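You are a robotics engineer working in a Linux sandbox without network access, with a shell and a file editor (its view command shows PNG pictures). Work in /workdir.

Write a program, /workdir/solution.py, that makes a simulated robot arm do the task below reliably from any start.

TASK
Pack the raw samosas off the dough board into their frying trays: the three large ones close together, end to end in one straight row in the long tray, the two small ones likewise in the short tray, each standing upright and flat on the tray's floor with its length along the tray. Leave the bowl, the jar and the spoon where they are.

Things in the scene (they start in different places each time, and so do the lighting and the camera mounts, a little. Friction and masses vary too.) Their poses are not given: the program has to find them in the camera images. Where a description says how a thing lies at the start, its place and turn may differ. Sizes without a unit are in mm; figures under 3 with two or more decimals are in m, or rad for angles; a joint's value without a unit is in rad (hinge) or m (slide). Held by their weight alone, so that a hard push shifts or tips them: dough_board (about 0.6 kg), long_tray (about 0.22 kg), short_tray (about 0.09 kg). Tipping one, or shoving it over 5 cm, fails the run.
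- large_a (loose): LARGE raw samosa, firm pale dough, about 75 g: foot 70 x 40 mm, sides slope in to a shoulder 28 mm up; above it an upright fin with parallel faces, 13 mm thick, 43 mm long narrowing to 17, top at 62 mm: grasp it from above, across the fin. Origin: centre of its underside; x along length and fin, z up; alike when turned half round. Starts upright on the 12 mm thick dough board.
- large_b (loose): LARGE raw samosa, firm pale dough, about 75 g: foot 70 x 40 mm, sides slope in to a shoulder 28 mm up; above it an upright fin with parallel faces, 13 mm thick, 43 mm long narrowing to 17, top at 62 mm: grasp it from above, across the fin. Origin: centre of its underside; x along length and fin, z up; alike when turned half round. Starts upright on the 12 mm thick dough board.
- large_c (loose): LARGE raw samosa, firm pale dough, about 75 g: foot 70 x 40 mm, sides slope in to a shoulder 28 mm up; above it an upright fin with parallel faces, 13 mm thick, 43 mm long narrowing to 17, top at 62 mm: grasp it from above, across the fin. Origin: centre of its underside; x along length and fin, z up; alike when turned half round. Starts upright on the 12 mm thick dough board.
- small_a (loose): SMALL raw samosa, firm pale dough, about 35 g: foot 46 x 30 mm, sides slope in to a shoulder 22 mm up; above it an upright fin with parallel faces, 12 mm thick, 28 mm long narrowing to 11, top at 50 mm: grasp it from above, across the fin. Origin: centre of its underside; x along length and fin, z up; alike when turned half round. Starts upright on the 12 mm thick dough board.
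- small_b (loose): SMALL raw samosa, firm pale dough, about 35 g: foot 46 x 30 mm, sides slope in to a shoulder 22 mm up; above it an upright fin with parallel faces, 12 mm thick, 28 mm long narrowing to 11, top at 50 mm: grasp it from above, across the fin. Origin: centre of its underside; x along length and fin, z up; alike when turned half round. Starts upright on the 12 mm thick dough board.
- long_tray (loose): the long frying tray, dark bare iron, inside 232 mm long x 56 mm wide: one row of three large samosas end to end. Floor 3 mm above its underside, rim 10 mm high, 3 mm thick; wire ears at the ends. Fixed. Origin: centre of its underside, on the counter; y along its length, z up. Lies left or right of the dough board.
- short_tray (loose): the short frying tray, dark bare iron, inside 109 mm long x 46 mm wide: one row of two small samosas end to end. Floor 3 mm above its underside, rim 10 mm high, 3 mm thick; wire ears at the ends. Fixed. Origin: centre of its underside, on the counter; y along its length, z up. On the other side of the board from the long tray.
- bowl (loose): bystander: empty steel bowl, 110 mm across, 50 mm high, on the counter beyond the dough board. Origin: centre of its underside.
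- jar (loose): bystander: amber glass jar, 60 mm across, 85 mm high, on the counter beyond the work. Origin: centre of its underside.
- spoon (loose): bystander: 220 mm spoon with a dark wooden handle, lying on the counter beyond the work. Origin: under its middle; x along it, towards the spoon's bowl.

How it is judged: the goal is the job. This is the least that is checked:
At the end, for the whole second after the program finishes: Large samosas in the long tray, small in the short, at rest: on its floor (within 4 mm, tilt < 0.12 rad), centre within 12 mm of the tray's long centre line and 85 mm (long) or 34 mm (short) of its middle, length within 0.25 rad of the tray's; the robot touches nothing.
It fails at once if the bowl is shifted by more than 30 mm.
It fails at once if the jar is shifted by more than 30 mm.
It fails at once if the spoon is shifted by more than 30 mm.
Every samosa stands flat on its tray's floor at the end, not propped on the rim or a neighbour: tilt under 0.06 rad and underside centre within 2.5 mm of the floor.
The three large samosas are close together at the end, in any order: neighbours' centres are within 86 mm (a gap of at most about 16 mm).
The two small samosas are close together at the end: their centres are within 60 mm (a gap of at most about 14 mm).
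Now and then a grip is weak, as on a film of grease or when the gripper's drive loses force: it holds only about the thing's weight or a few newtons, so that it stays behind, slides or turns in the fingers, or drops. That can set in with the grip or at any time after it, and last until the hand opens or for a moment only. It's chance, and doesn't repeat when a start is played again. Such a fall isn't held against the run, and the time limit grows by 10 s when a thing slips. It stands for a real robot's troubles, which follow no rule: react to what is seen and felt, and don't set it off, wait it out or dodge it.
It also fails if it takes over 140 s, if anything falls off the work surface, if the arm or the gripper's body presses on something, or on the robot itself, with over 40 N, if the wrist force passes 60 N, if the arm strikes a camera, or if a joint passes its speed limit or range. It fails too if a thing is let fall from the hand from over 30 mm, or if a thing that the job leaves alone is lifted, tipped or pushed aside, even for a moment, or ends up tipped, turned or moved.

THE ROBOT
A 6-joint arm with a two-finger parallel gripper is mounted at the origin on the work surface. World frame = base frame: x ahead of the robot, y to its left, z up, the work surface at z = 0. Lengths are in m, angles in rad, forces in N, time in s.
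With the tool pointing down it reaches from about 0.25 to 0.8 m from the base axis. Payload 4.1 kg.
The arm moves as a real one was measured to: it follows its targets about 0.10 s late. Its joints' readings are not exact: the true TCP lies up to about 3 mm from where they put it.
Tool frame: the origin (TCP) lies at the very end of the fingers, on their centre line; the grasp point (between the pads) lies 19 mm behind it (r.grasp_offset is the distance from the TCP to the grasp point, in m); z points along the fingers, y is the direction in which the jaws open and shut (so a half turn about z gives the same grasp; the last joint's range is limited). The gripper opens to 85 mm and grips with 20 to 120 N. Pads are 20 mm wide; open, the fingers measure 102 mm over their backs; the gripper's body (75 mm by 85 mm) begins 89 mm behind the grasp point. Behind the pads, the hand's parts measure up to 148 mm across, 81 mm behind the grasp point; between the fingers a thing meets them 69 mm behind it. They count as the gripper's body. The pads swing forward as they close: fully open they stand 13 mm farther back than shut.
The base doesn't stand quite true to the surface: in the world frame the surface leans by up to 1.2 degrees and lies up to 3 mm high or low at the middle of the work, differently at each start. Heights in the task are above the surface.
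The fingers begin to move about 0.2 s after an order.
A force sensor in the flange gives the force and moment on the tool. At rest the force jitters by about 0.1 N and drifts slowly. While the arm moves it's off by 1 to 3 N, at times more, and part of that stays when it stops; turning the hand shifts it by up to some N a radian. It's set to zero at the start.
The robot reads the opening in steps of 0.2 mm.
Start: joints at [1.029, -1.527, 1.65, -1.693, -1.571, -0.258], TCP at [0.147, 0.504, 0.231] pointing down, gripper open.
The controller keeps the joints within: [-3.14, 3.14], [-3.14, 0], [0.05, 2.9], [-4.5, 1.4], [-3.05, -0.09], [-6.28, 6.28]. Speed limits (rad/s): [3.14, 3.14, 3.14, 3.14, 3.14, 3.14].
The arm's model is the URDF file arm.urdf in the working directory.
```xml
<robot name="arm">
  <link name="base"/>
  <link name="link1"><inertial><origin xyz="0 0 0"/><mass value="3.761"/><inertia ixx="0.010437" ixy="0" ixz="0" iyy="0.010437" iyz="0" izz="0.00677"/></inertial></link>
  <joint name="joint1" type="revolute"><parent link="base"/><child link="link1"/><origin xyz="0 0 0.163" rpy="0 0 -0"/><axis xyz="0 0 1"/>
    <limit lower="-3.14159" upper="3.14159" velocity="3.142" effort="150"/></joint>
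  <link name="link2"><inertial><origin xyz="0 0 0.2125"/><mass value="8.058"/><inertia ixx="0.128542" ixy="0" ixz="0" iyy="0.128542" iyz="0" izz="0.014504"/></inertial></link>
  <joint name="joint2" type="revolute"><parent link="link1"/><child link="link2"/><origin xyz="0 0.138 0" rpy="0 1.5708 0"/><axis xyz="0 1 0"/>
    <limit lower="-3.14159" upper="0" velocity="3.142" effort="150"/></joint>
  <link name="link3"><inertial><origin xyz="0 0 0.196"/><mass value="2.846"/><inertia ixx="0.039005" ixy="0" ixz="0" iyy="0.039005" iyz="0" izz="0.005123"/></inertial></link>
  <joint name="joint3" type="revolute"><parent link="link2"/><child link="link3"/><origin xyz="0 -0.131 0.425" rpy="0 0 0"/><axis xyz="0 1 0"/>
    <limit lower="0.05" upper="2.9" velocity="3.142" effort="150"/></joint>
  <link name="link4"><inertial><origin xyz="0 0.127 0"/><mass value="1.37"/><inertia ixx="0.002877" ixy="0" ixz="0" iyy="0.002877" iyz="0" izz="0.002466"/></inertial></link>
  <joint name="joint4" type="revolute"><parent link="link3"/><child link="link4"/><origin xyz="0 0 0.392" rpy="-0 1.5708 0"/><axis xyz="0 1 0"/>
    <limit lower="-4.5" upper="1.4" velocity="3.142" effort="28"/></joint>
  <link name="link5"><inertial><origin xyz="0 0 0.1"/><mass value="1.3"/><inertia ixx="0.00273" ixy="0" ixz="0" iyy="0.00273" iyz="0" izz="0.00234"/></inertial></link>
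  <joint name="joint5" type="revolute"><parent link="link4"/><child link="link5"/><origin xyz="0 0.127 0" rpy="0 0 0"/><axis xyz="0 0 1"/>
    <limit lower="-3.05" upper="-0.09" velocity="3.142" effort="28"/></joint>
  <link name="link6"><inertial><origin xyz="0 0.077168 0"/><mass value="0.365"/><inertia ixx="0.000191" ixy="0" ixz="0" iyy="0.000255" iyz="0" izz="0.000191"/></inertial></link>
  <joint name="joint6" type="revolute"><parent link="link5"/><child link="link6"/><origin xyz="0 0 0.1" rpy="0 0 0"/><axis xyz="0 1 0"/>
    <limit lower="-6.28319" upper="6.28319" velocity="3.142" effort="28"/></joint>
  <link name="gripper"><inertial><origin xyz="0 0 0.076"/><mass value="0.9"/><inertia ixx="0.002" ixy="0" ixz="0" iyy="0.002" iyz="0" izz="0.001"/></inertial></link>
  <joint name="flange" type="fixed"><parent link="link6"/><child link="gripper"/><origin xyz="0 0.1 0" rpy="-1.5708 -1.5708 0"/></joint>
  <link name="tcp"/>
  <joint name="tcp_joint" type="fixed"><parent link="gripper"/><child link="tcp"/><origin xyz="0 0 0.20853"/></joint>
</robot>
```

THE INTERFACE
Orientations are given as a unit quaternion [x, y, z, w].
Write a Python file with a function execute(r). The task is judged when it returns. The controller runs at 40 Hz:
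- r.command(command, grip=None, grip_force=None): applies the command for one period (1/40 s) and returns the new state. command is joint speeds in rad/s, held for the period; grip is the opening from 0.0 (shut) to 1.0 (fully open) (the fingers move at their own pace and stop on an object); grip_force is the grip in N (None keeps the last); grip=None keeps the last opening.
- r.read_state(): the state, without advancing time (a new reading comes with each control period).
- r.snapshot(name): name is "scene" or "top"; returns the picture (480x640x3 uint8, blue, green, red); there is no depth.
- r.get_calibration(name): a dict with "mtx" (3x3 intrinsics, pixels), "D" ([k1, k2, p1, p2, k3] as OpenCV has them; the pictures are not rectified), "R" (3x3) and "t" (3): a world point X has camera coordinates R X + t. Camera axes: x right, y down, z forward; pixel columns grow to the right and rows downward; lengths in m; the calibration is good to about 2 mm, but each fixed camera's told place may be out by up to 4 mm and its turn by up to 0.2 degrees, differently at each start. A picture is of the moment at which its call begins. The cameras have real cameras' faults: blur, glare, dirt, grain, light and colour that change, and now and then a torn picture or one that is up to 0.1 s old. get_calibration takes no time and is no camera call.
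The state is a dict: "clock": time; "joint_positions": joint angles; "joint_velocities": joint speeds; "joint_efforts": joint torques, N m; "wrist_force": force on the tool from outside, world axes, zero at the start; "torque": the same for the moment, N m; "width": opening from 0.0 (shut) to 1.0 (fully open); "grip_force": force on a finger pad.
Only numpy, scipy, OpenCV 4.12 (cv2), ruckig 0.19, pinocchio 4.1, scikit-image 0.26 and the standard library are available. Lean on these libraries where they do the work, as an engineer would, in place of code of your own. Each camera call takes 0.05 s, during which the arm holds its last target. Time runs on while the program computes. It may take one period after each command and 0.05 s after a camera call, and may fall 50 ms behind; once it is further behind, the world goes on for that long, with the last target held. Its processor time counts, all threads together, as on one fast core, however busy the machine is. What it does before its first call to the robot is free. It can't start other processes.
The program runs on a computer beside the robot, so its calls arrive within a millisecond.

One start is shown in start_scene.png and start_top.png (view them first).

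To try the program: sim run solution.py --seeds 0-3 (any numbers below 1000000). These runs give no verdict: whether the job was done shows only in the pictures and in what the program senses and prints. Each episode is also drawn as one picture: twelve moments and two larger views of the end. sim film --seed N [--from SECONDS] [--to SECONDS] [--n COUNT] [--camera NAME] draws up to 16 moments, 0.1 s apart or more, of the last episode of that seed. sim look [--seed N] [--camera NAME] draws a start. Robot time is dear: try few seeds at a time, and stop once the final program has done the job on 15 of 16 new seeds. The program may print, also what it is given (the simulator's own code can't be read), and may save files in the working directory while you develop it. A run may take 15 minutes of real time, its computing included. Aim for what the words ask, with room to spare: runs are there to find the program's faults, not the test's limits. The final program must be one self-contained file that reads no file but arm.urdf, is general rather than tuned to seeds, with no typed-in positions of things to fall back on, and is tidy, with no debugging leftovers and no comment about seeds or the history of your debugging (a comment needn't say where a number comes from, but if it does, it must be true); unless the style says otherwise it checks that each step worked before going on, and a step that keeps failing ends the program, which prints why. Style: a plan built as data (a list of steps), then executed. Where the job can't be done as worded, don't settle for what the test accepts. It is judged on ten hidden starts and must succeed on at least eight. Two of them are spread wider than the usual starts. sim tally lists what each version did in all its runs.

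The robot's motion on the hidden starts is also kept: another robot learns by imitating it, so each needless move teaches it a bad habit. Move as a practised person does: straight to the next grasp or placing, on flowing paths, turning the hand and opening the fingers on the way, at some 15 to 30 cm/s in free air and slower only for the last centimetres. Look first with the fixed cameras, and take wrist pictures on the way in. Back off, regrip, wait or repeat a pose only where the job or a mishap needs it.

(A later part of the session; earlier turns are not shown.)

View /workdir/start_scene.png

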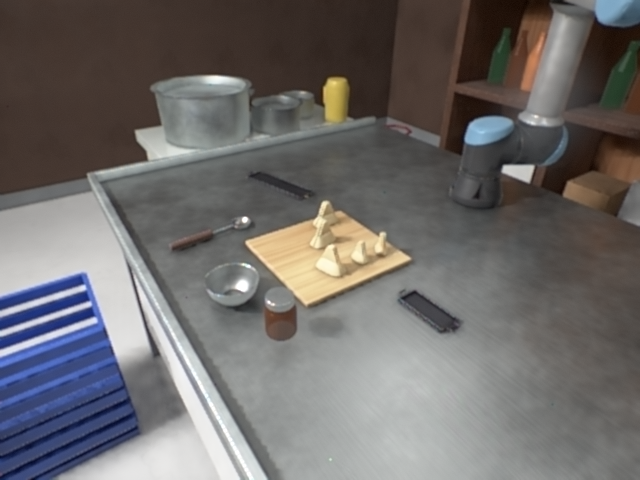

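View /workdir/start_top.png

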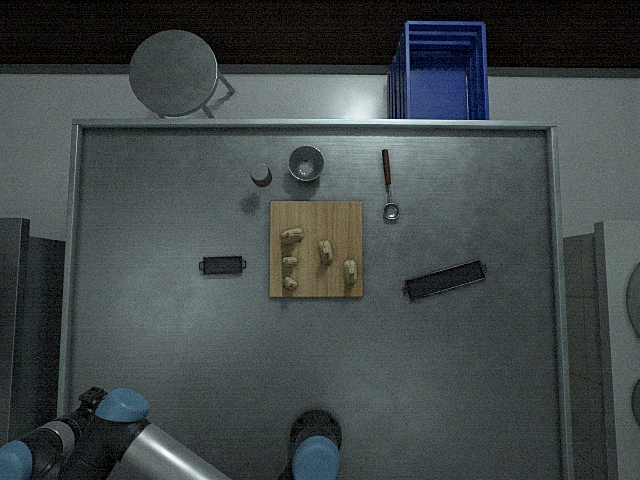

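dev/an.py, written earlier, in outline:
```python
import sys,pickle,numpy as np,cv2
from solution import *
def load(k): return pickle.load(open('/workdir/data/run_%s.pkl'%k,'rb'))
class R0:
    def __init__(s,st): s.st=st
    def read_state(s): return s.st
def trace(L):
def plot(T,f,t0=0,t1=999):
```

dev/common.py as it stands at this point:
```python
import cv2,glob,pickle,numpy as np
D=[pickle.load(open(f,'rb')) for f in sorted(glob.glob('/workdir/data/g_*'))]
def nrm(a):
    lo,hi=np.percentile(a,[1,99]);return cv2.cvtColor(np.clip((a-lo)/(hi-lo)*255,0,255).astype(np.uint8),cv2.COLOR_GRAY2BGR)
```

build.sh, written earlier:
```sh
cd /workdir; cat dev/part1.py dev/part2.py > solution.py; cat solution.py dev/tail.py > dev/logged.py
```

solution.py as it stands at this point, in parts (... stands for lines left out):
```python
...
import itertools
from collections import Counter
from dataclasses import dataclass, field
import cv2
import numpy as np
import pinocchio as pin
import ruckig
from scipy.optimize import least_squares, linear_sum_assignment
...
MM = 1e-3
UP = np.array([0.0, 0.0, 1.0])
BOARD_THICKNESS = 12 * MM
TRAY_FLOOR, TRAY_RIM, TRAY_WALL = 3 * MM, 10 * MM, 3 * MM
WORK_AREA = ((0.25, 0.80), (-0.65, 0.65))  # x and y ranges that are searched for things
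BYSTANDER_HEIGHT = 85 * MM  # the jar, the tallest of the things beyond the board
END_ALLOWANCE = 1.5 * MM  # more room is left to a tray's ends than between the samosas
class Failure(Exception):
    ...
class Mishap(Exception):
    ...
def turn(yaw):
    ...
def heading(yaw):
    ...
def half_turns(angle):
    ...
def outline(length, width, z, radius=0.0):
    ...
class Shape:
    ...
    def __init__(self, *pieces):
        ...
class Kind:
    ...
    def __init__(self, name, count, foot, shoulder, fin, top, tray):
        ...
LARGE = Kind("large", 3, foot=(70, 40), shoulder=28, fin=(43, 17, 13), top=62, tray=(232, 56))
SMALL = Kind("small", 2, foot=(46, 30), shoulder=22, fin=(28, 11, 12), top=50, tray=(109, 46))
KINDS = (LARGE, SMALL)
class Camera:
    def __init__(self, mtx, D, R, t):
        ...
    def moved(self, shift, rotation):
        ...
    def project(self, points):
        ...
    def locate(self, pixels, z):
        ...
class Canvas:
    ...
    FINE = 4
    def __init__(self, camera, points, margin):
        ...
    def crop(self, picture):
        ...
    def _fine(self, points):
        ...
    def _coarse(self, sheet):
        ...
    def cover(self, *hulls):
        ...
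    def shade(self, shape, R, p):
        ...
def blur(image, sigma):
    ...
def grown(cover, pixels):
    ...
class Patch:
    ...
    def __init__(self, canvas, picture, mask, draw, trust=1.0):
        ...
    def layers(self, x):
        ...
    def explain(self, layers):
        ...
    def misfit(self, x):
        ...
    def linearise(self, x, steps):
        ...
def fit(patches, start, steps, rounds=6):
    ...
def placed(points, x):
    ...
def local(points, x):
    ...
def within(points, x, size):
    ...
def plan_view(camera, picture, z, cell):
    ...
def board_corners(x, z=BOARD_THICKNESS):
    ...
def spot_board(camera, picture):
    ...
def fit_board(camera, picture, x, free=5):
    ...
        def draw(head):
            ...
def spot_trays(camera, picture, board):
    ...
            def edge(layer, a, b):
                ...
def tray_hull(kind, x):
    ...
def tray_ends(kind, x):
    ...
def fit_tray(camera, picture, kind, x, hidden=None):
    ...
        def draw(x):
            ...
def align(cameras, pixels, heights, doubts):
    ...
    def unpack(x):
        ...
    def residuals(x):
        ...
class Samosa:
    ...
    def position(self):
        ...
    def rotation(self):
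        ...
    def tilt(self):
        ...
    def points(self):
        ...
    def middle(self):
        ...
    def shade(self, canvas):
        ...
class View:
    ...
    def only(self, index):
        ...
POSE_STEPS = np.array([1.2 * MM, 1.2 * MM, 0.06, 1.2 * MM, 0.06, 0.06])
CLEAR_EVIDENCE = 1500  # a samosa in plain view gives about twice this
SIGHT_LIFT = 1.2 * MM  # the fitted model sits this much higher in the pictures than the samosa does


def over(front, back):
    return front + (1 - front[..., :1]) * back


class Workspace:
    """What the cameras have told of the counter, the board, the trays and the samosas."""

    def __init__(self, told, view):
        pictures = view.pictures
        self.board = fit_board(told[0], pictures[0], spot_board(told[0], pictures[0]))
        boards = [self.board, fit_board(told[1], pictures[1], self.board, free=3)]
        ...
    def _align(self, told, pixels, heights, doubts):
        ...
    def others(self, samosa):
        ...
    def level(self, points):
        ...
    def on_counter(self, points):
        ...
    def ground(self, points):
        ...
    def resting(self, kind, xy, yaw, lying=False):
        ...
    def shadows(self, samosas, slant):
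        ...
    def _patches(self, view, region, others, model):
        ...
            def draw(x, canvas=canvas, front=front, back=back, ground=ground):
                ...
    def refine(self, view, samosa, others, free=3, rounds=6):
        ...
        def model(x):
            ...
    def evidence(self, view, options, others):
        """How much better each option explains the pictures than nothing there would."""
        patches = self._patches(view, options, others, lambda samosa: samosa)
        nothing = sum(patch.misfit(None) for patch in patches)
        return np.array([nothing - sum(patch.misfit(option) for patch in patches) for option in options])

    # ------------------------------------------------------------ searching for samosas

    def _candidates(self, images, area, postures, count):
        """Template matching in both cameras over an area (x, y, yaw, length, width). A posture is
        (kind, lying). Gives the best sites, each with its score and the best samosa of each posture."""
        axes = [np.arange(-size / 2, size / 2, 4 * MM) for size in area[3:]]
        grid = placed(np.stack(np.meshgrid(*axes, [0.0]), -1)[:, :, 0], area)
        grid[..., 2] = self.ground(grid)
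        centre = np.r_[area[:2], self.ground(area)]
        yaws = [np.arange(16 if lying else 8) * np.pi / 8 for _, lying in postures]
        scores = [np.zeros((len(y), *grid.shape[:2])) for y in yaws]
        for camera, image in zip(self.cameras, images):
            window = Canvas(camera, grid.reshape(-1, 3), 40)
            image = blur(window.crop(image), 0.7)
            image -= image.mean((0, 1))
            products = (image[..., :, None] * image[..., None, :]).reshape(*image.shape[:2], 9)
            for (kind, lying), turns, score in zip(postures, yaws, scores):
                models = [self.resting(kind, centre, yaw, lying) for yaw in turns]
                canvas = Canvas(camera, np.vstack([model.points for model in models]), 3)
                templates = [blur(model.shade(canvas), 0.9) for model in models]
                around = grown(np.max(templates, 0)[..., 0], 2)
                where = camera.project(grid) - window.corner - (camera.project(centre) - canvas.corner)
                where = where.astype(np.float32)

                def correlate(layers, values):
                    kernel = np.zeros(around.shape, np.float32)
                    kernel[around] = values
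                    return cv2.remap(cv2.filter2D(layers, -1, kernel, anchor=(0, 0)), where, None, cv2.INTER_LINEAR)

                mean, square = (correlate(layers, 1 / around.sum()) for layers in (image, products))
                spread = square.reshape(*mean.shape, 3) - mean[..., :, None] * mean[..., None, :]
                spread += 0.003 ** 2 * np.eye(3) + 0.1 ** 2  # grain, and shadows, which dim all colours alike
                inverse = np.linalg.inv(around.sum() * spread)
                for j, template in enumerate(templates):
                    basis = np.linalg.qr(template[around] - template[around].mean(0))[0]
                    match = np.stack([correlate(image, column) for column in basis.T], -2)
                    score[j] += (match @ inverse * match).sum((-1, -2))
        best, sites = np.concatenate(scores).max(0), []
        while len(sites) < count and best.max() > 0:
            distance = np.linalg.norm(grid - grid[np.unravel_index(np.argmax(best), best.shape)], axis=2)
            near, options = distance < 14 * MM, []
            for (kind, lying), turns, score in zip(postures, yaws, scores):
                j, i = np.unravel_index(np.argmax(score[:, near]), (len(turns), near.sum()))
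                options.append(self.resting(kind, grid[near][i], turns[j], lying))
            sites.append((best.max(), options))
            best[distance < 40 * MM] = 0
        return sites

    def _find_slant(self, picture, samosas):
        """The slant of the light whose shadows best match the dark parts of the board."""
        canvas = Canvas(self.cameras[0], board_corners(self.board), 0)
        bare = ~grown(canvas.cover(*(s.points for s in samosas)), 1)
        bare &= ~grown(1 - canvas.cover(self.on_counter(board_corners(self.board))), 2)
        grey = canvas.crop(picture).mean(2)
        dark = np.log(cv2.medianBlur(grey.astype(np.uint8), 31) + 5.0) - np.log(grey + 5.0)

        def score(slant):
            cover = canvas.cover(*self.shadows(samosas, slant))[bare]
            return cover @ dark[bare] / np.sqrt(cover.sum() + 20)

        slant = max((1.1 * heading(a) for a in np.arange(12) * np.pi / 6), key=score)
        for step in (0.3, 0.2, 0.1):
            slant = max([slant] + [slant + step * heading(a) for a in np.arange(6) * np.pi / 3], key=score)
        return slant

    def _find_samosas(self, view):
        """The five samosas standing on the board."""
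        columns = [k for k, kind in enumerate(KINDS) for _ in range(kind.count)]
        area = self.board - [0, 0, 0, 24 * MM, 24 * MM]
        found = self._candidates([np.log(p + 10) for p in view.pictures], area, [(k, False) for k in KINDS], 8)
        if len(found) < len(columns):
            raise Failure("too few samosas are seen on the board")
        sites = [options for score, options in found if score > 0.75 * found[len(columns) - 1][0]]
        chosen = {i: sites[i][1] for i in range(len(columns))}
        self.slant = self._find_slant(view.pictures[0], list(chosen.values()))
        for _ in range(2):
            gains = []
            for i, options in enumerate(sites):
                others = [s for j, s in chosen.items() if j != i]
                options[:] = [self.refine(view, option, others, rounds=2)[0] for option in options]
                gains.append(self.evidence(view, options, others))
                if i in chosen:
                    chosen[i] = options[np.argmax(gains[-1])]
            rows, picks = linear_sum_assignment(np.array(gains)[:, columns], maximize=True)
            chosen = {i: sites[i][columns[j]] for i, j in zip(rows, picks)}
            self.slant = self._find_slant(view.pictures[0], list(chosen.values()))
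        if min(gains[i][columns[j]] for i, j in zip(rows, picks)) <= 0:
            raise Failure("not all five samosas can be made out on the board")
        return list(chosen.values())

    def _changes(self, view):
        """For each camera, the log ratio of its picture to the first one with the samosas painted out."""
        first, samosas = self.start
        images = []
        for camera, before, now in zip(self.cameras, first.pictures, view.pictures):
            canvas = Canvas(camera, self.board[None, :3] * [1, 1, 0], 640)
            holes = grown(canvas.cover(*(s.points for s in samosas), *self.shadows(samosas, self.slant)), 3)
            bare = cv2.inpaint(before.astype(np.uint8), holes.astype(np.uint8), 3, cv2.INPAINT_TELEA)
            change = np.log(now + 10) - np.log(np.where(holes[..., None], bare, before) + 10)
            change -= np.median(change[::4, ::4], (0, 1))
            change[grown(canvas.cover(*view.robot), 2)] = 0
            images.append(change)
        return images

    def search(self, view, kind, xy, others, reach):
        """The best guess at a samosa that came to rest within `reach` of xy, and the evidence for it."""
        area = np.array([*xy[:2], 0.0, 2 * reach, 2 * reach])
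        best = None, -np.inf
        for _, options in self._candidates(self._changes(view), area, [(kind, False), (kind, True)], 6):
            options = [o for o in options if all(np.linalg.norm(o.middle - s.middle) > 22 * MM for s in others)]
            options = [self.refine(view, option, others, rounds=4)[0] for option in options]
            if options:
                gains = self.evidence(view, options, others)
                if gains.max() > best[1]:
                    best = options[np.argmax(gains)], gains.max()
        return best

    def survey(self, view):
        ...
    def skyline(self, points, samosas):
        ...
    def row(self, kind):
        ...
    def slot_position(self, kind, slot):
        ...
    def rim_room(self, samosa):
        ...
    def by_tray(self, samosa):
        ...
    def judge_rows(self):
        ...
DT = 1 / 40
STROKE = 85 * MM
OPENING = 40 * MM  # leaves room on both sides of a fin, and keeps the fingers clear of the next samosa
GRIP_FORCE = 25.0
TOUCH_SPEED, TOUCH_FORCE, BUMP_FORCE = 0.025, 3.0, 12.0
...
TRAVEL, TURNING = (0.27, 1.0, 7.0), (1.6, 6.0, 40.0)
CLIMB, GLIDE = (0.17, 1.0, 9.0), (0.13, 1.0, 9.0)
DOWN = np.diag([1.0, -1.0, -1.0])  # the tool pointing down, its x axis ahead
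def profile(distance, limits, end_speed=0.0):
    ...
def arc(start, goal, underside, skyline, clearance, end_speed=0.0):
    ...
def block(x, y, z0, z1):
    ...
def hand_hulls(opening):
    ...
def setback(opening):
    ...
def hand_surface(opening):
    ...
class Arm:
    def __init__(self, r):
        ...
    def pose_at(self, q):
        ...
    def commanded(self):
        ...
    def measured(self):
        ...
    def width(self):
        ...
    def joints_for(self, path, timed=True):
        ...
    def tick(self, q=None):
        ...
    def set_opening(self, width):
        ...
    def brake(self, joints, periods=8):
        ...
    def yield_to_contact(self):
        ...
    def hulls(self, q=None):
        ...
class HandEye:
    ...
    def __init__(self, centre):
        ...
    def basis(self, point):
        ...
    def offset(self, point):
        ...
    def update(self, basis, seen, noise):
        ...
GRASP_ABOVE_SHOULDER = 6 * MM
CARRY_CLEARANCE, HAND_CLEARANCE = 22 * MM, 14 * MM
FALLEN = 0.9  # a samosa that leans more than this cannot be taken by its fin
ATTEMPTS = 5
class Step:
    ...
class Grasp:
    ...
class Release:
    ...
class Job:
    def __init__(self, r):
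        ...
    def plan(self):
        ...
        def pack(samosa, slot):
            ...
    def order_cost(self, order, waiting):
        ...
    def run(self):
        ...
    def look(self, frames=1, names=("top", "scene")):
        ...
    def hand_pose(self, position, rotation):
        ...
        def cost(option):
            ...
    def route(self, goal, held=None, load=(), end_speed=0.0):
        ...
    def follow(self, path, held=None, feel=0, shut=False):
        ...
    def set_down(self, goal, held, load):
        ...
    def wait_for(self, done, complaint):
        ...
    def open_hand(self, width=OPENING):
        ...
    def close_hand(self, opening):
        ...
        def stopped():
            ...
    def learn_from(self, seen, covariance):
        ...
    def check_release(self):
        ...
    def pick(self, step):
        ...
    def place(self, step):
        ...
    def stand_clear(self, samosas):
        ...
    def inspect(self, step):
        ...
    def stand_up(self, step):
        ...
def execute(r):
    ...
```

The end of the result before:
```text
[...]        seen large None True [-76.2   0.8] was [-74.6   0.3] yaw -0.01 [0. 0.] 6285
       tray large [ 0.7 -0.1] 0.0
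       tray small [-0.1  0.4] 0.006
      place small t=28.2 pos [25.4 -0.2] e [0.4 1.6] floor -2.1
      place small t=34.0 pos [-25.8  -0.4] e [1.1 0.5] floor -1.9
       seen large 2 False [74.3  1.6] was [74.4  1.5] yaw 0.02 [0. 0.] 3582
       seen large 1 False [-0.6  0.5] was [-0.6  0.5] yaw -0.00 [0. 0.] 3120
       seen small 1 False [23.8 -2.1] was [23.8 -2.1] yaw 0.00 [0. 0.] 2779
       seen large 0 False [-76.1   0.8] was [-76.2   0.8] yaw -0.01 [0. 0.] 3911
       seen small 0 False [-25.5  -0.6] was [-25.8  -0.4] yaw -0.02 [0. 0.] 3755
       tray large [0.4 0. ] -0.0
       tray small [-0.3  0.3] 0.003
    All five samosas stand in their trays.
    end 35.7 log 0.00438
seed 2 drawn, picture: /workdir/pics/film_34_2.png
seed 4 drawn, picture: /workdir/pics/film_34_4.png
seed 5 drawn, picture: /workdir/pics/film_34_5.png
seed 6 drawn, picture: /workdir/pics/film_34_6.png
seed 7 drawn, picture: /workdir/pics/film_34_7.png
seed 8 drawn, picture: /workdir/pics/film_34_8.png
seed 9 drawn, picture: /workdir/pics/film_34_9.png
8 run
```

```bash
cd /workdir; cat > dev/rp.py <<'E'
import sys;sys.path.insert(0,'/workdir/dev')
from an import *
import solution,glob
np.set_printoptions(precision=1,suppress=True,linewidth=220)
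def mkview(L,i0,i1):
    sh=L['shots'][i0:i1];P=[]
    for n in('top','scene'):
        a=np.array([s[2] for s in sh if s[0]==n],np.float32)
        P.append(None if not len(a) else a.mean(0) if len(a)<3 else (a.sum(0)-a.min(0)-a.max(0))/(len(a)-2))
    return View(P,Arm(R0(sh[-1][1])).hulls())
def cams(L):return [Camera(**L['cal'][n]) for n in('top','scene')]
def overlay(W,P,sam,c=None,f=4,h=52):
    row=[]
    for C,p,w in zip(W.cameras,P,(h,h+16)):
        if p is None:continue
        u,v=C.project(np.r_[W.board[:2] if c is None else c[:2],.03]).astype(int)-[w,h]
        im=cv2.resize(p[v:v+2*h,u:u+2*w].astype(np.uint8),None,fx=f,fy=f,interpolation=cv2.INTER_CUBIC)
        for s in sam:
            for pc in s.kind.shape.pieces[1:]:
                cv2.polylines(im,[cv2.convexHull(np.int32(((C.project(s.points[pc])-[u,v]+.5)*f-.5)*16))],True,(0,0,255) if s.kind is LARGE else (255,0,0),1,cv2.LINE_AA,4)
        row.append(im)
    return np.hstack(row)
E
cat > dev/t6.py <<'E'
from rp import *
ims=[]
L=load('-0.00313');V=mkview(L,0,8)
oc=Workspace._candidates;oe=Workspace.evidence
def c(self,*a):
    r=oc(self,*a);print([(round(s,2),(o[0].pose[:2]*1e3).round()) for s,o in r]);global WW;WW=self;ims.append(overlay(self,V.pictures,[o[1] for s,o in r]));return r
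def e(self,v,o,ot):
    r=oe(self,v,o,ot);print(r,o[0].pose[:2]*1e3);return r
Workspace._candidates=c;Workspace.evidence=e
try:Workspace(cams(L),V)
except Failure as x:print(x)
print(WW.board*1e3,WW.plane*1e3,WW.trays)
Workspace._candidates=oc;Workspace.evidence=oe
L=load('-0.02512');V=mkview(L,0,8);W=Workspace(cams(L),V);ims.append(overlay(W,V.pictures,W.samosas))
print(W.board*1e3,[ (s.pose[:3]*[1e3,1e3,57]) for s in W.samosas],[e[5] for e in L['ev']],W.trays)
cv2.imwrite('data/v.png',np.vstack(ims))
plot(trace(load('0.00438')),'data/v2.png',5,22)
E
python dev/t6.py
```

View /workdir/data/v.png

View /workdir/data/v2.png

```text
[(np.float64(2.33), array([545.,  -3.])), (np.float64(2.31), array([549.,  89.])), (np.float64(2.2), array([465.,  29.])), (np.float64(2.03), array([585., -83.])), (np.float64(1.86), array([629., -11.])), (np.float64(1.58), array([501.,  17.])), (np.float64(1.55), array([421.,  57.])), (np.float64(1.46), array([505.,  93.]))]
[2037.4 3366.7] [545.2  -3. ]
[3461.7 1818.1] [549.6  87.6]
[4573.7  624.9] [467.6  30.4]
[3241.4 1455.5] [584.5 -82. ]
[-530.2 -414.3] [628.5  -9.7]
[-4067.8 -3389.7] [497.8  19.9]
[-4939.4 -3490.7] [419.   57.2]
[-2687.1  -599. ] [505.1  93.7]
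[2038.7 3469.4] [545.2  -3.8]
[3665.1 1866.1] [550.5  87.3]
[5373.7  826.4] [467.7  30.1]
[3277.8 1399.9] [584.4 -81.9]
[-421.4 -416.9] [627.6  -8.3]
[-4100.7 -3303.4] [496.3  21.3]
[-5051.5 -3217.4] [417.6  57.3]
[-3316.3  -983.2] [504.6  94.1]
not all five samosas can be made out on the board
[ 552.9    0.3 1570.3  277.9  288.1] [-1.1  3.6 -0.3] {<solution.Kind object at 0x7f1c24e14590>: array([0.5, 0.4, 1.6]), <solution.Kind object at 0x7f1c252b74d0>: array([ 0.6, -0.4, -1.5])}
[ 554.     3.3 1569.2  278.1  288.5] [array([638.7, 106.8,  24.1]), array([576.3,  18. ,  -9.3]), array([585.1, -75.5,  42.2]), array([456.5,  23. ,  43.2]), array([492.2, -50.7,  83.8])] [4, 4, 1, 1, 2, 2, 3, 3, 0, 0, None] {<solution.Kind object at 0x7f1c24e14590>: array([0.5, 0.4, 1.8]), <solution.Kind object at 0x7f1c252b74d0>: array([ 0.5, -0.3, -1.8])}
```

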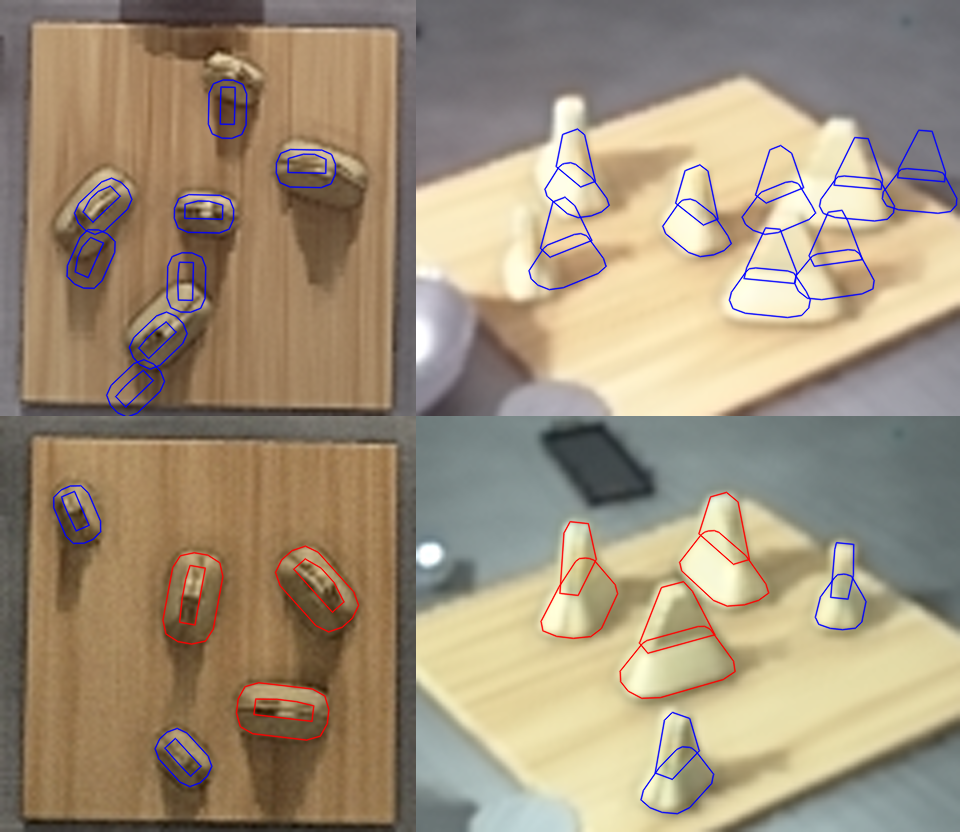

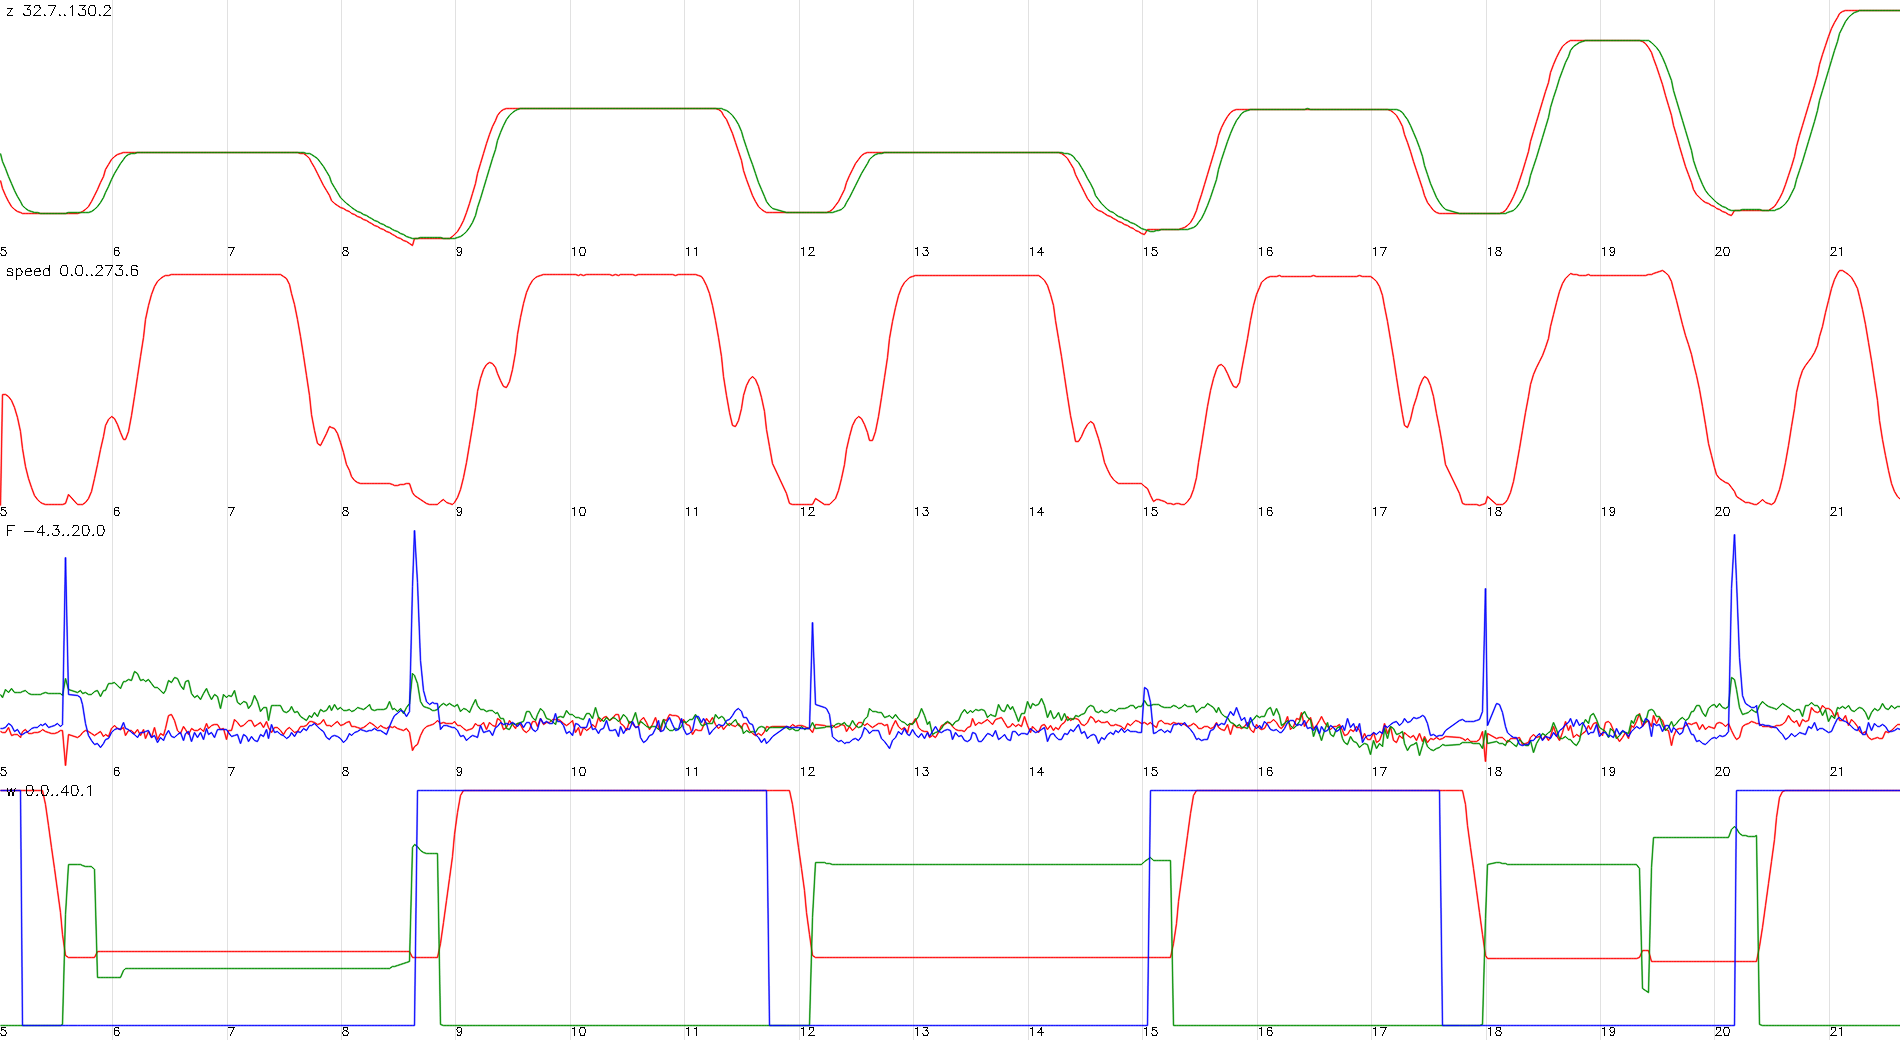

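```bash
cd /workdir; python - <<'E'
s=open('dev/part1.py').read()
s=s.replace("def _candidates(self, images, area, postures, count):","def _candidates(self, images, area, postures):").replace("Gives the best sites, each with its score and the best samosa of each posture.","Yields sites, the most promising first, as the best samosa of each posture.")
a=s.index("        best, sites = np.concatenate");b=s.index("    def _find_slant")
s=s[:a]+'''        best = np.concatenate(scores).max(0).astype(np.float32)
        peaks = best >= cv2.dilate(best, np.ones((5, 5), np.uint8))
        for peak in grid[peaks][np.argsort(-best[peaks])]:
            near, options = np.linalg.norm(grid - peak, axis=2) < 14 * MM, []
            for (kind, lying), turns, score in zip(postures, yaws, scores):
                j, i = np.unravel_index(np.argmax(score[:, near]), (len(turns), near.sum()))
                options.append(self.resting(kind, grid[near][i], turns[j], lying))
            yield options

'''+s[b:]
a=s.index("        found = self._candidates([np.log");b=s.index("    def _changes")
s=s[:a]+'''        sites = []  # each the best evidence, the samosa that gives it, and the options
        for options in self._candidates([np.log(p + 10) for p in view.pictures], area, [(k, False) for k in KINDS]):
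            sure = [samosa for gain, samosa, _ in sites if gain > CLEAR_EVIDENCE]
            if len(sure) >= len(columns) + 1 or len(sites) >= (7 if len(sure) == len(columns) else 24):
                break
            if all(apart(options[1], samosa) for samosa in sure):
                options = [self.refine(view, option, sure, rounds=2)[0] for option in options]
                gains = self.evidence(view, options, sure)
                sites.append((gains.max(), options[np.argmax(gains)], options))
        chosen = []
        for _, samosa, options in sorted(sites, key=lambda site: -site[0]):
            if len(chosen) < len(columns) and all(apart(samosa, other) for other, _ in chosen):
                chosen.append((samosa, options))
        if len(chosen) < len(columns):
            raise Failure("too few samosas are seen on the board")
        samosas, sites = map(list, zip(*chosen))
        self.slant, gains = self._find_slant(view.pictures[0], samosas), []
        for i, options in enumerate(sites):
            others = samosas[:i] + samosas[i + 1:]
            options[:] = [self.refine(view, option, others, rounds=3)[0] for option in options]
            gains.append(self.evidence(view, options, others))
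            samosas[i] = options[np.argmax(gains[-1])]
        gains = np.array(gains)[:, columns]
        rows, picks = linear_sum_assignment(gains, maximize=True)
        self.dbg = len(sites), gains[rows, picks].round(), (gains[rows, picks] - gains[rows, np.where(picks < 3, 4, 0)]).round()  # DEV
        if gains[rows, picks].min() < CLEAR_EVIDENCE / 3:
            raise Failure("not all five samosas can be made out on the board")
        return [sites[i][columns[j]] for i, j in zip(rows, picks)]

'''+s[b:]
s=s.replace('''        for _, options in self._candidates(self._changes(view), area, [(kind, False), (kind, True)], 6):
            options = [o for o in options if all(np.linalg.norm(o.middle - s.middle) > 22 * MM for s in others)]
''','''        sites = self._candidates(self._changes(view), area, [(kind, False), (kind, True)])
        free = ([o for o in options if all(apart(o, other, 24 * MM) for other in others)] for options in sites)
        for options in itertools.islice(filter(None, free), 7):
''').replace('''            if options:
                gains = self.evidence(view, options, others)
                if gains.max() > best[1]:
                    best = options[np.argmax(gains)], gains.max()
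''','''            gains = self.evidence(view, options, others)
            if gains.max() > best[1]:
                best = options[np.argmax(gains)], gains.max()
''')
s=s.replace('''class Workspace:''','''def apart(a, b, distance=40 * MM):
    return np.linalg.norm(a.middle - b.middle) > distance


class Workspace:''')
open('dev/part1.py','w').write(s)
E
sh dev/build.sh
cat > dev/t7.py <<'E'
from rp import *
from common import D
import time
for i,d in enumerate(D):
  for sl in (slice(0,4),slice(2,6)):
    P=[]
    for n in('top','scene'):
        a=np.array(d[n][sl],np.float32);P.append((a.sum(0)-a.min(0)-a.max(0))/2)
    t=time.time()
    try:W=Workspace(cams(d),View(P))
    except Failure as e:print(i,e);continue
    print(i,round(time.time()-t,1),*W.dbg[1:],W.plane[:2]*1e3)
E
cat > dev/t8.py <<'E'
from rp import *
for f in sorted(glob.glob('data/run_*')):
    L=pickle.load(open(f,'rb'))
    if len(L['ev'])<5 or L['ev'][0][4]-L['ev'][0][3]<1:continue
    V0=mkview(L,0,8);W=Workspace(cams(L),V0);print(f,'board err',(W.board[:2]-[.55,0])*1e3,'e',L['ev'][-1][7]*1e3,'plane',W.plane*1e3)
    T=trace(L);P0=L['ev'][0][6];gone=[]
    for e in L['ev']:
        if e[0]=='place':
            m=(T[:,0]>e[1])&(T[:,0]<e[2]-.35);print('      mingrip %.0f'%T[m,11].min())
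        if e[0]!='pick' or e[5] in gone:continue
        s=min(W.samosas,key=lambda q:np.linalg.norm(q.pose[:2]-e[6][e[5]][0][:2]));gone.append(e[5])
        V=mkview(L,e[4]-1,e[4]);tool=Arm(R0(L['shots'][e[4]-1][1])).measured
        y=tool.rotation[:2,1];yaw=s.pose[2]+half_turns(np.arctan2(*tool.rotation[1::-1,0])-s.pose[2])
        oth=[q for q in W.samosas if q is not s and q.slot is None];s.slot=1
        def sh(V):
            mod=lambda x:Samosa(s.kind,np.r_[s.pose[:2]+x[0]*y,yaw+x[1],s.pose[3:]])
            ps=W._patches(V,[s],oth,mod)
            if not ps:return 0,0,9
            x,c=fit(ps,[0.,0.],[1.2*MM,.06]);return x[0],x[1],np.sqrt(c[0,0])
        a=sh(V);b=sh(View([None,V0.pictures[1]],V.robot))
        base=y@(s.pose[:2]-tool.translation[:2]);H=HandEye(W.board[:2]);H.terms=L['ev'][-1][7]
        print('   ',s.kind.name,'y',y,'abs %.1f diff %.1f  final %.1f  sd %.1f dyaw %.2f'%((base+a[0])*1e3,(base+a[0]-b[0])*1e3,y@H.offset(s.pose)[:2]*1e3,a[2]*1e3,a[1]),end='')
E
export OMP_NUM_THREADS=1; python dev/t7.py > data/t7.txt & python dev/t8.py; wait; cat data/t7.txt
```

```text
data/run_-0.00547.pkl board err [1.8 1.7] e [-0.6  0.1  0.  -0.9  0.6 -3.2] plane [-0.3 12.8  0.5]
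    large y [1.  0.3] abs -0.1 diff 0.2  final -0.5  sd 1.1 dyaw 0.05      mingrip 27
    large y [ 1.  -0.2] abs -0.1 diff 0.5  final -0.6  sd 0.6 dyaw 0.02      mingrip 26
    large y [ 0.9 -0.3] abs -1.7 diff -1.1  final -0.5  sd 0.5 dyaw 0.05      mingrip 27
    small y [1.  0.3] abs 1.8 diff 3.0  final -0.5  sd 1.1 dyaw 0.03      mingrip 28
    small y [0.9 0.5] abs 1.8 diff 0.2  final -0.4  sd 1.3 dyaw 0.12      mingrip 28
data/run_-0.00579.pkl board err [-2. -0.] e [-3.6 -0.8 -0.8  0.5  1.7 -2.6] plane [-3.4  1.1  2.4]
    large y [ 0.8 -0.6] abs 0.3 diff -1.4  final -2.4  sd 0.6 dyaw -0.00      mingrip 27
    large y [0.8 0.6] abs -4.9 diff -1.6  final -3.3  sd 0.9 dyaw 0.02      mingrip 26
    large y [0.4 0.9] abs -0.6 diff 0.1  final -2.0  sd 1.0 dyaw 0.09      mingrip 27
    small y [ 0.9 -0.4] abs -3.1 diff -4.3  final -3.3  sd 1.0 dyaw -0.12      mingrip 27
    small y [0. 1.] abs -5.2 diff -4.6  final -1.2  sd 1.8 dyaw 0.09      mingrip 27
      mingrip 27
data/run_-0.00954.pkl board err [-2.1 -1.2] e [-3.4 -1.7  0.  -0.8 -1.6 -4.7] plane [ 6.1  9.5 -3.1]
    large y [ 0.7 -0.7] abs -1.5 diff -1.6  final -1.4  sd 0.7 dyaw 0.00      mingrip 27
    large y [ 0.5 -0.9] abs 1.7 diff -0.3  final -0.4  sd 1.0 dyaw 0.11      mingrip 4
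      mingrip 27
    large y [0.3 0.9] abs -0.9 diff 1.4  final -3.0  sd 1.2 dyaw 0.06      mingrip 27
    small y [ 0.9 -0.5] abs -2.0 diff -1.7  final -2.1  sd 0.8 dyaw -0.03      mingrip 27
    small y [ 0.7 -0.7] abs -0.6 diff -0.7  final -0.9  sd 0.8 dyaw -0.00      mingrip 27
data/run_-0.02512.pkl board err [3.9 3.2] e [ 2.   0.4  0.6  0.9  1.  -8.2] plane [-3.7 12.2  1.1]
    large y [ 1.  -0.1] abs 1.3 diff 0.8  final 1.8  sd 0.9 dyaw -0.09      mingrip 27
    large y [0.2 1. ] abs 2.9 diff 4.4  final 0.6  sd 1.1 dyaw 0.06      mingrip 27
    large y [ 0.7 -0.7] abs -1.0 diff -1.7  final 0.5  sd 0.9 dyaw 0.03      mingrip 27
    small y [ 0.7 -0.7] abs 1.3 diff 1.3  final 1.2  sd 1.8 dyaw 0.03      mingrip 27
    small y [ 0.4 -0.9] abs -1.5 diff -1.7  final 1.2  sd 1.0 dyaw -0.15      mingrip 27
data/run_-0.02635.pkl board err [ 1.6 -1.8] e [-1.  -0.6  1.3 -0.4 -2.8 -0.5] plane [-2.   2.7  1.2]
    large y [1.  0.2] abs -4.2 diff -2.5  final -1.4  sd 0.7 dyaw -0.03      mingrip 26
    large y [1.  0.1] abs -0.3 diff -0.0  final -1.0  sd 0.5 dyaw 0.00      mingrip 27
    large y [0.5 0.9] abs -3.9 diff -3.3  final -1.0  sd 0.6 dyaw 0.07      mingrip 27
    small y [0.8 0.6] abs -1.3 diff -0.6  final -0.9  sd 0.8 dyaw 0.00      mingrip 27
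    small y [-0. -1.] abs 2.3 diff -0.6  final 0.5  sd 1.5 dyaw 0.04      mingrip 26
data/run_-0.03698.pkl board err [ 2.4 -0.6] e [ 0.6 -0.8  1.1 -1.2  2.2 -1.6] plane [ 6.5 -3.8 -3.4]
    large y [1.  0.1] abs 2.0 diff 0.9  final 0.5  sd 0.6 dyaw -0.02      mingrip 28
    large y [ 0.7 -0.7] abs -0.1 diff 0.2  final 0.9  sd 0.8 dyaw 0.03      mingrip 27
    large y [1.  0.1] abs 2.7 diff 2.1  final 0.8  sd 0.7 dyaw -0.01      mingrip 28
    small y [1.  0.2] abs 0.6 diff 0.8  final 0.5  sd 1.0 dyaw -0.03      mingrip 27
    small y [0.8 0.6] abs 0.3 diff -0.0  final -0.0  sd 1.0 dyaw 0.04      mingrip 27
data/run_0.00438.pkl board err [2.9 4.1] e [ 1.2  0.7 -0.1 -1.5  0.8 -2.3] plane [-2.8  0.2  1.5]
    large y [0.7 0.7] abs 2.8 diff 4.8  final 1.3  sd 0.8 dyaw 0.01      mingrip 8
    large y [ 1.  -0.3] abs -0.7 diff 0.5  final 1.0  sd 0.5 dyaw 0.04      mingrip 27
    large y [ 0.5 -0.8] abs -1.3 diff -1.3  final 0.2  sd 0.9 dyaw 0.04      mingrip 6
    small y [ 0.9 -0.4] abs -0.2 diff 0.2  final 1.0  sd 0.6 dyaw 0.05      mingrip 28
    small y [0.4 0.9] abs 2.4 diff 2.3  final 1.0  sd 1.7 dyaw 0.26      mingrip 28
0 1.7 [5901. 4827. 3801. 3956. 2629.] [3929. 2208. 2639. 1684. 1780.] [ 3.2 13.8]
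0 1.6 [5749. 4841. 3798. 3958. 2408.] [3827. 2300. 2600. 1897. 1469.] [ 2. 13.]
1 1.8 [4678. 4304. 3953. 4315. 2694.] [2948. 2981. 1301. 1283.  677.] [-11.    3.8]
1 1.8 [4756. 4308. 3851. 4314. 2669.] [2964. 2928. 1507. 1644.  674.] [-11.5   3.6]
2 1.8 [3342. 3977. 3798. 3769. 3650.] [1660. 3030. 1583. 1991. 2993.] [7.3 0.2]
2 1.8 [5471. 3315. 4355. 3690. 3429.] [4580. 1457. 1854. 1908. 2555.] [-1.6  1.5]
3 1.7 [5818. 4716. 3718. 3883. 3994.] [3756. 3554. 3721. 2104. 2967.] [ 0.3 13. ]
3 1.6 [5852. 4593. 3744. 4018. 4120.] [3723. 3349. 3719. 2344. 2829.] [ 1.6 12.8]
4 1.6 [4060. 3774. 3956. 4114. 2974.] [1521. 1897. 1770. 1975. 1084.] [-4.4 12.5]
4 1.6 [3989. 3625. 3955. 4077. 3183.] [1461. 1842. 1466. 2023. 1392.] [-4.  12.6]
5 1.5 [5505. 5186. 4846. 4311. 3218.] [2766. 4590. 3096. 2323. 1183.] [-4.6  0.5]
5 1.5 [5531. 5006. 4444. 4698. 3253.] [2834. 4347. 2317. 2921. 1034.] [-4.8  0.6]
6 1.6 [6785. 4632. 4703. 4723. 3275.] [4680. 2696. 2680. 2898. 3372.] [-1.8  2.5]
6 1.6 [6694. 4700. 4436. 4465. 3205.] [4565. 3186. 2447. 2611. 3411.] [-2.6  3. ]
7 1.6 [5868. 5642. 4846. 4745. 4059.] [2989. 3277. 2672. 1723.  764.] [ 7.3 -3.9]
7 1.5 [5824. 5647. 5890. 4778. 4015.] [2983. 3302. 3797. 1721.  747.] [ 6.7 -3.9]
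8 1.7 [5325. 4680. 3420. 3468. 3115.] [4151. 2425. 2185. 2615. 1674.] [5.8 9.3]
8 1.7 [5309. 4672. 3427. 3473. 3077.] [4150. 2438. 2197. 2629. 1644.] [5.8 9.5]
9 1.7 [4775. 4419. 3704. 3418. 3056.] [2480. 2073. 2004.  916. 1334.] [-3.5 -0.2]
9 1.6 [4664. 4355. 3686. 3407. 2628.] [3055. 2677. 1993.  918.  835.] [-2.  -0.1]
10 1.5 [5399. 4131. 4354. 3522. 2889.] [3147. 2585. 2514. 2398. 1464.] [-6.   7.2]
10 1.5 [5302. 4093. 4418. 3363. 2821.] [3431. 2428. 2415. 2325. 1340.] [-5.9  7.1]
11 1.6 [5891. 3538. 4512. 3841. 3206.] [4256. 2793. 2929.  742. 1307.] [ 6.4 -6.4]
11 1.7 [5935. 3358. 4444. 4037. 3123.] [4291. 2737. 2777. 1113. 1110.] [ 6.  -6.1]
12 1.6 [4469. 4228. 2467. 3239. 2771.] [2108. 2731. 1722. 2258. 2045.] [ 11.  -10.5]
12 1.6 [4475. 4268. 2420. 3243. 2730.] [2109. 2694. 1698. 2286. 1939.] [ 10.8 -10.3]
13 1.6 [5984. 5340. 5305. 4033. 3253.] [3714. 2118. 2410. 1282. 1792.] [-2.5  3.8]
13 1.6 [6020. 5291. 5300. 4012. 3312.] [3832. 2420. 2172. 1273. 1839.] [-2.6  3.7]
14 1.8 [5829. 4807. 4422. 4415. 2979.] [3523. 3469. 3237. 3542. 1962.] [-2.8 -4.6]
14 1.8 [5827. 4629. 4034. 4197. 2897.] [3532. 3852. 3013. 3111. 1895.] [-3.4 -4.1]
15 1.8 [4245. 4308. 3381. 2755. 3034.] [3000. 2239. 2859. 1619. 1162.] [ 5.6 18.3]
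15 1.8 [4291. 4312. 3431. 2737. 2971.] [3073. 2185. 3032. 1628. 1127.] [ 5.5 17.9]
16 1.8 [5334. 4082. 3953. 3578. 3042.] [3410. 2214. 2767. 1582. 1353.] [ 5.8 -4.5]
16 1.8 [5358. 3913. 3691. 3585. 2783.] [2941. 1748. 1924. 1692.  882.] [ 5.  -4.7]
17 1.9 [4774. 3737. 3568. 3314. 3541.] [2740. 2421. 1705.  996. 1138.] [3.9 4. ]
17 2.0 [4870. 3792. 3352. 3692. 3593.] [2823. 2422. 1062. 2032. 1156.] [3.9 4. ]
18 2.0 [4420. 4425. 3924. 3766. 3276.] [2281. 1870. 2006. 2604. 2194.] [13.8 -0.1]
18 1.9 [4384. 4357. 4052. 3818. 3179.] [2301. 1833. 2155. 2554. 2212.] [14.5  0.1]
19 1.9 [5997. 3871. 3016. 3809. 2921.] [3351. 2561. 2185.  837. 1415.] [9.3 7.9]
19 1.8 [6021. 3793. 2988. 3843. 2836.] [3362. 2470. 2230. 1076. 1385.] [10.   8.2]
20 1.7 [4746. 3597. 3826. 2738. 2513.] [3198. 2472. 2362. 1241. 2198.] [ 10.2 -14.5]
20 1.7 [4477. 3690. 3675. 2770. 2543.] [3746. 2566. 2301. 1384. 2250.] [ 10.5 -14.7]
21 1.7 [5416. 5106. 5062. 3804. 3364.] [3068. 2936. 3307. 1397. 1247.] [-8.5 -3.5]
21 1.7 [5434. 5118. 5072. 3822. 3329.] [3089. 2996. 3316. 1392. 1171.] [-8.1 -3.6]
22 2.0 [4965. 3706. 3841. 3265. 1317.] [2826. 3011. 2207. 1207. 1726.] [ 1.6 -4.7]
22 not all five samosas can be made out on the board
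23 1.6 [5967. 3782. 2869. 2909. 2959.] [2664. 1164. 2515. 2608. 1209.] [0.1 1.1]
23 1.6 [6012. 3781. 2889. 2941. 2541.] [2768. 1177. 2553. 1223. 2265.] [0.5 1.1]
```

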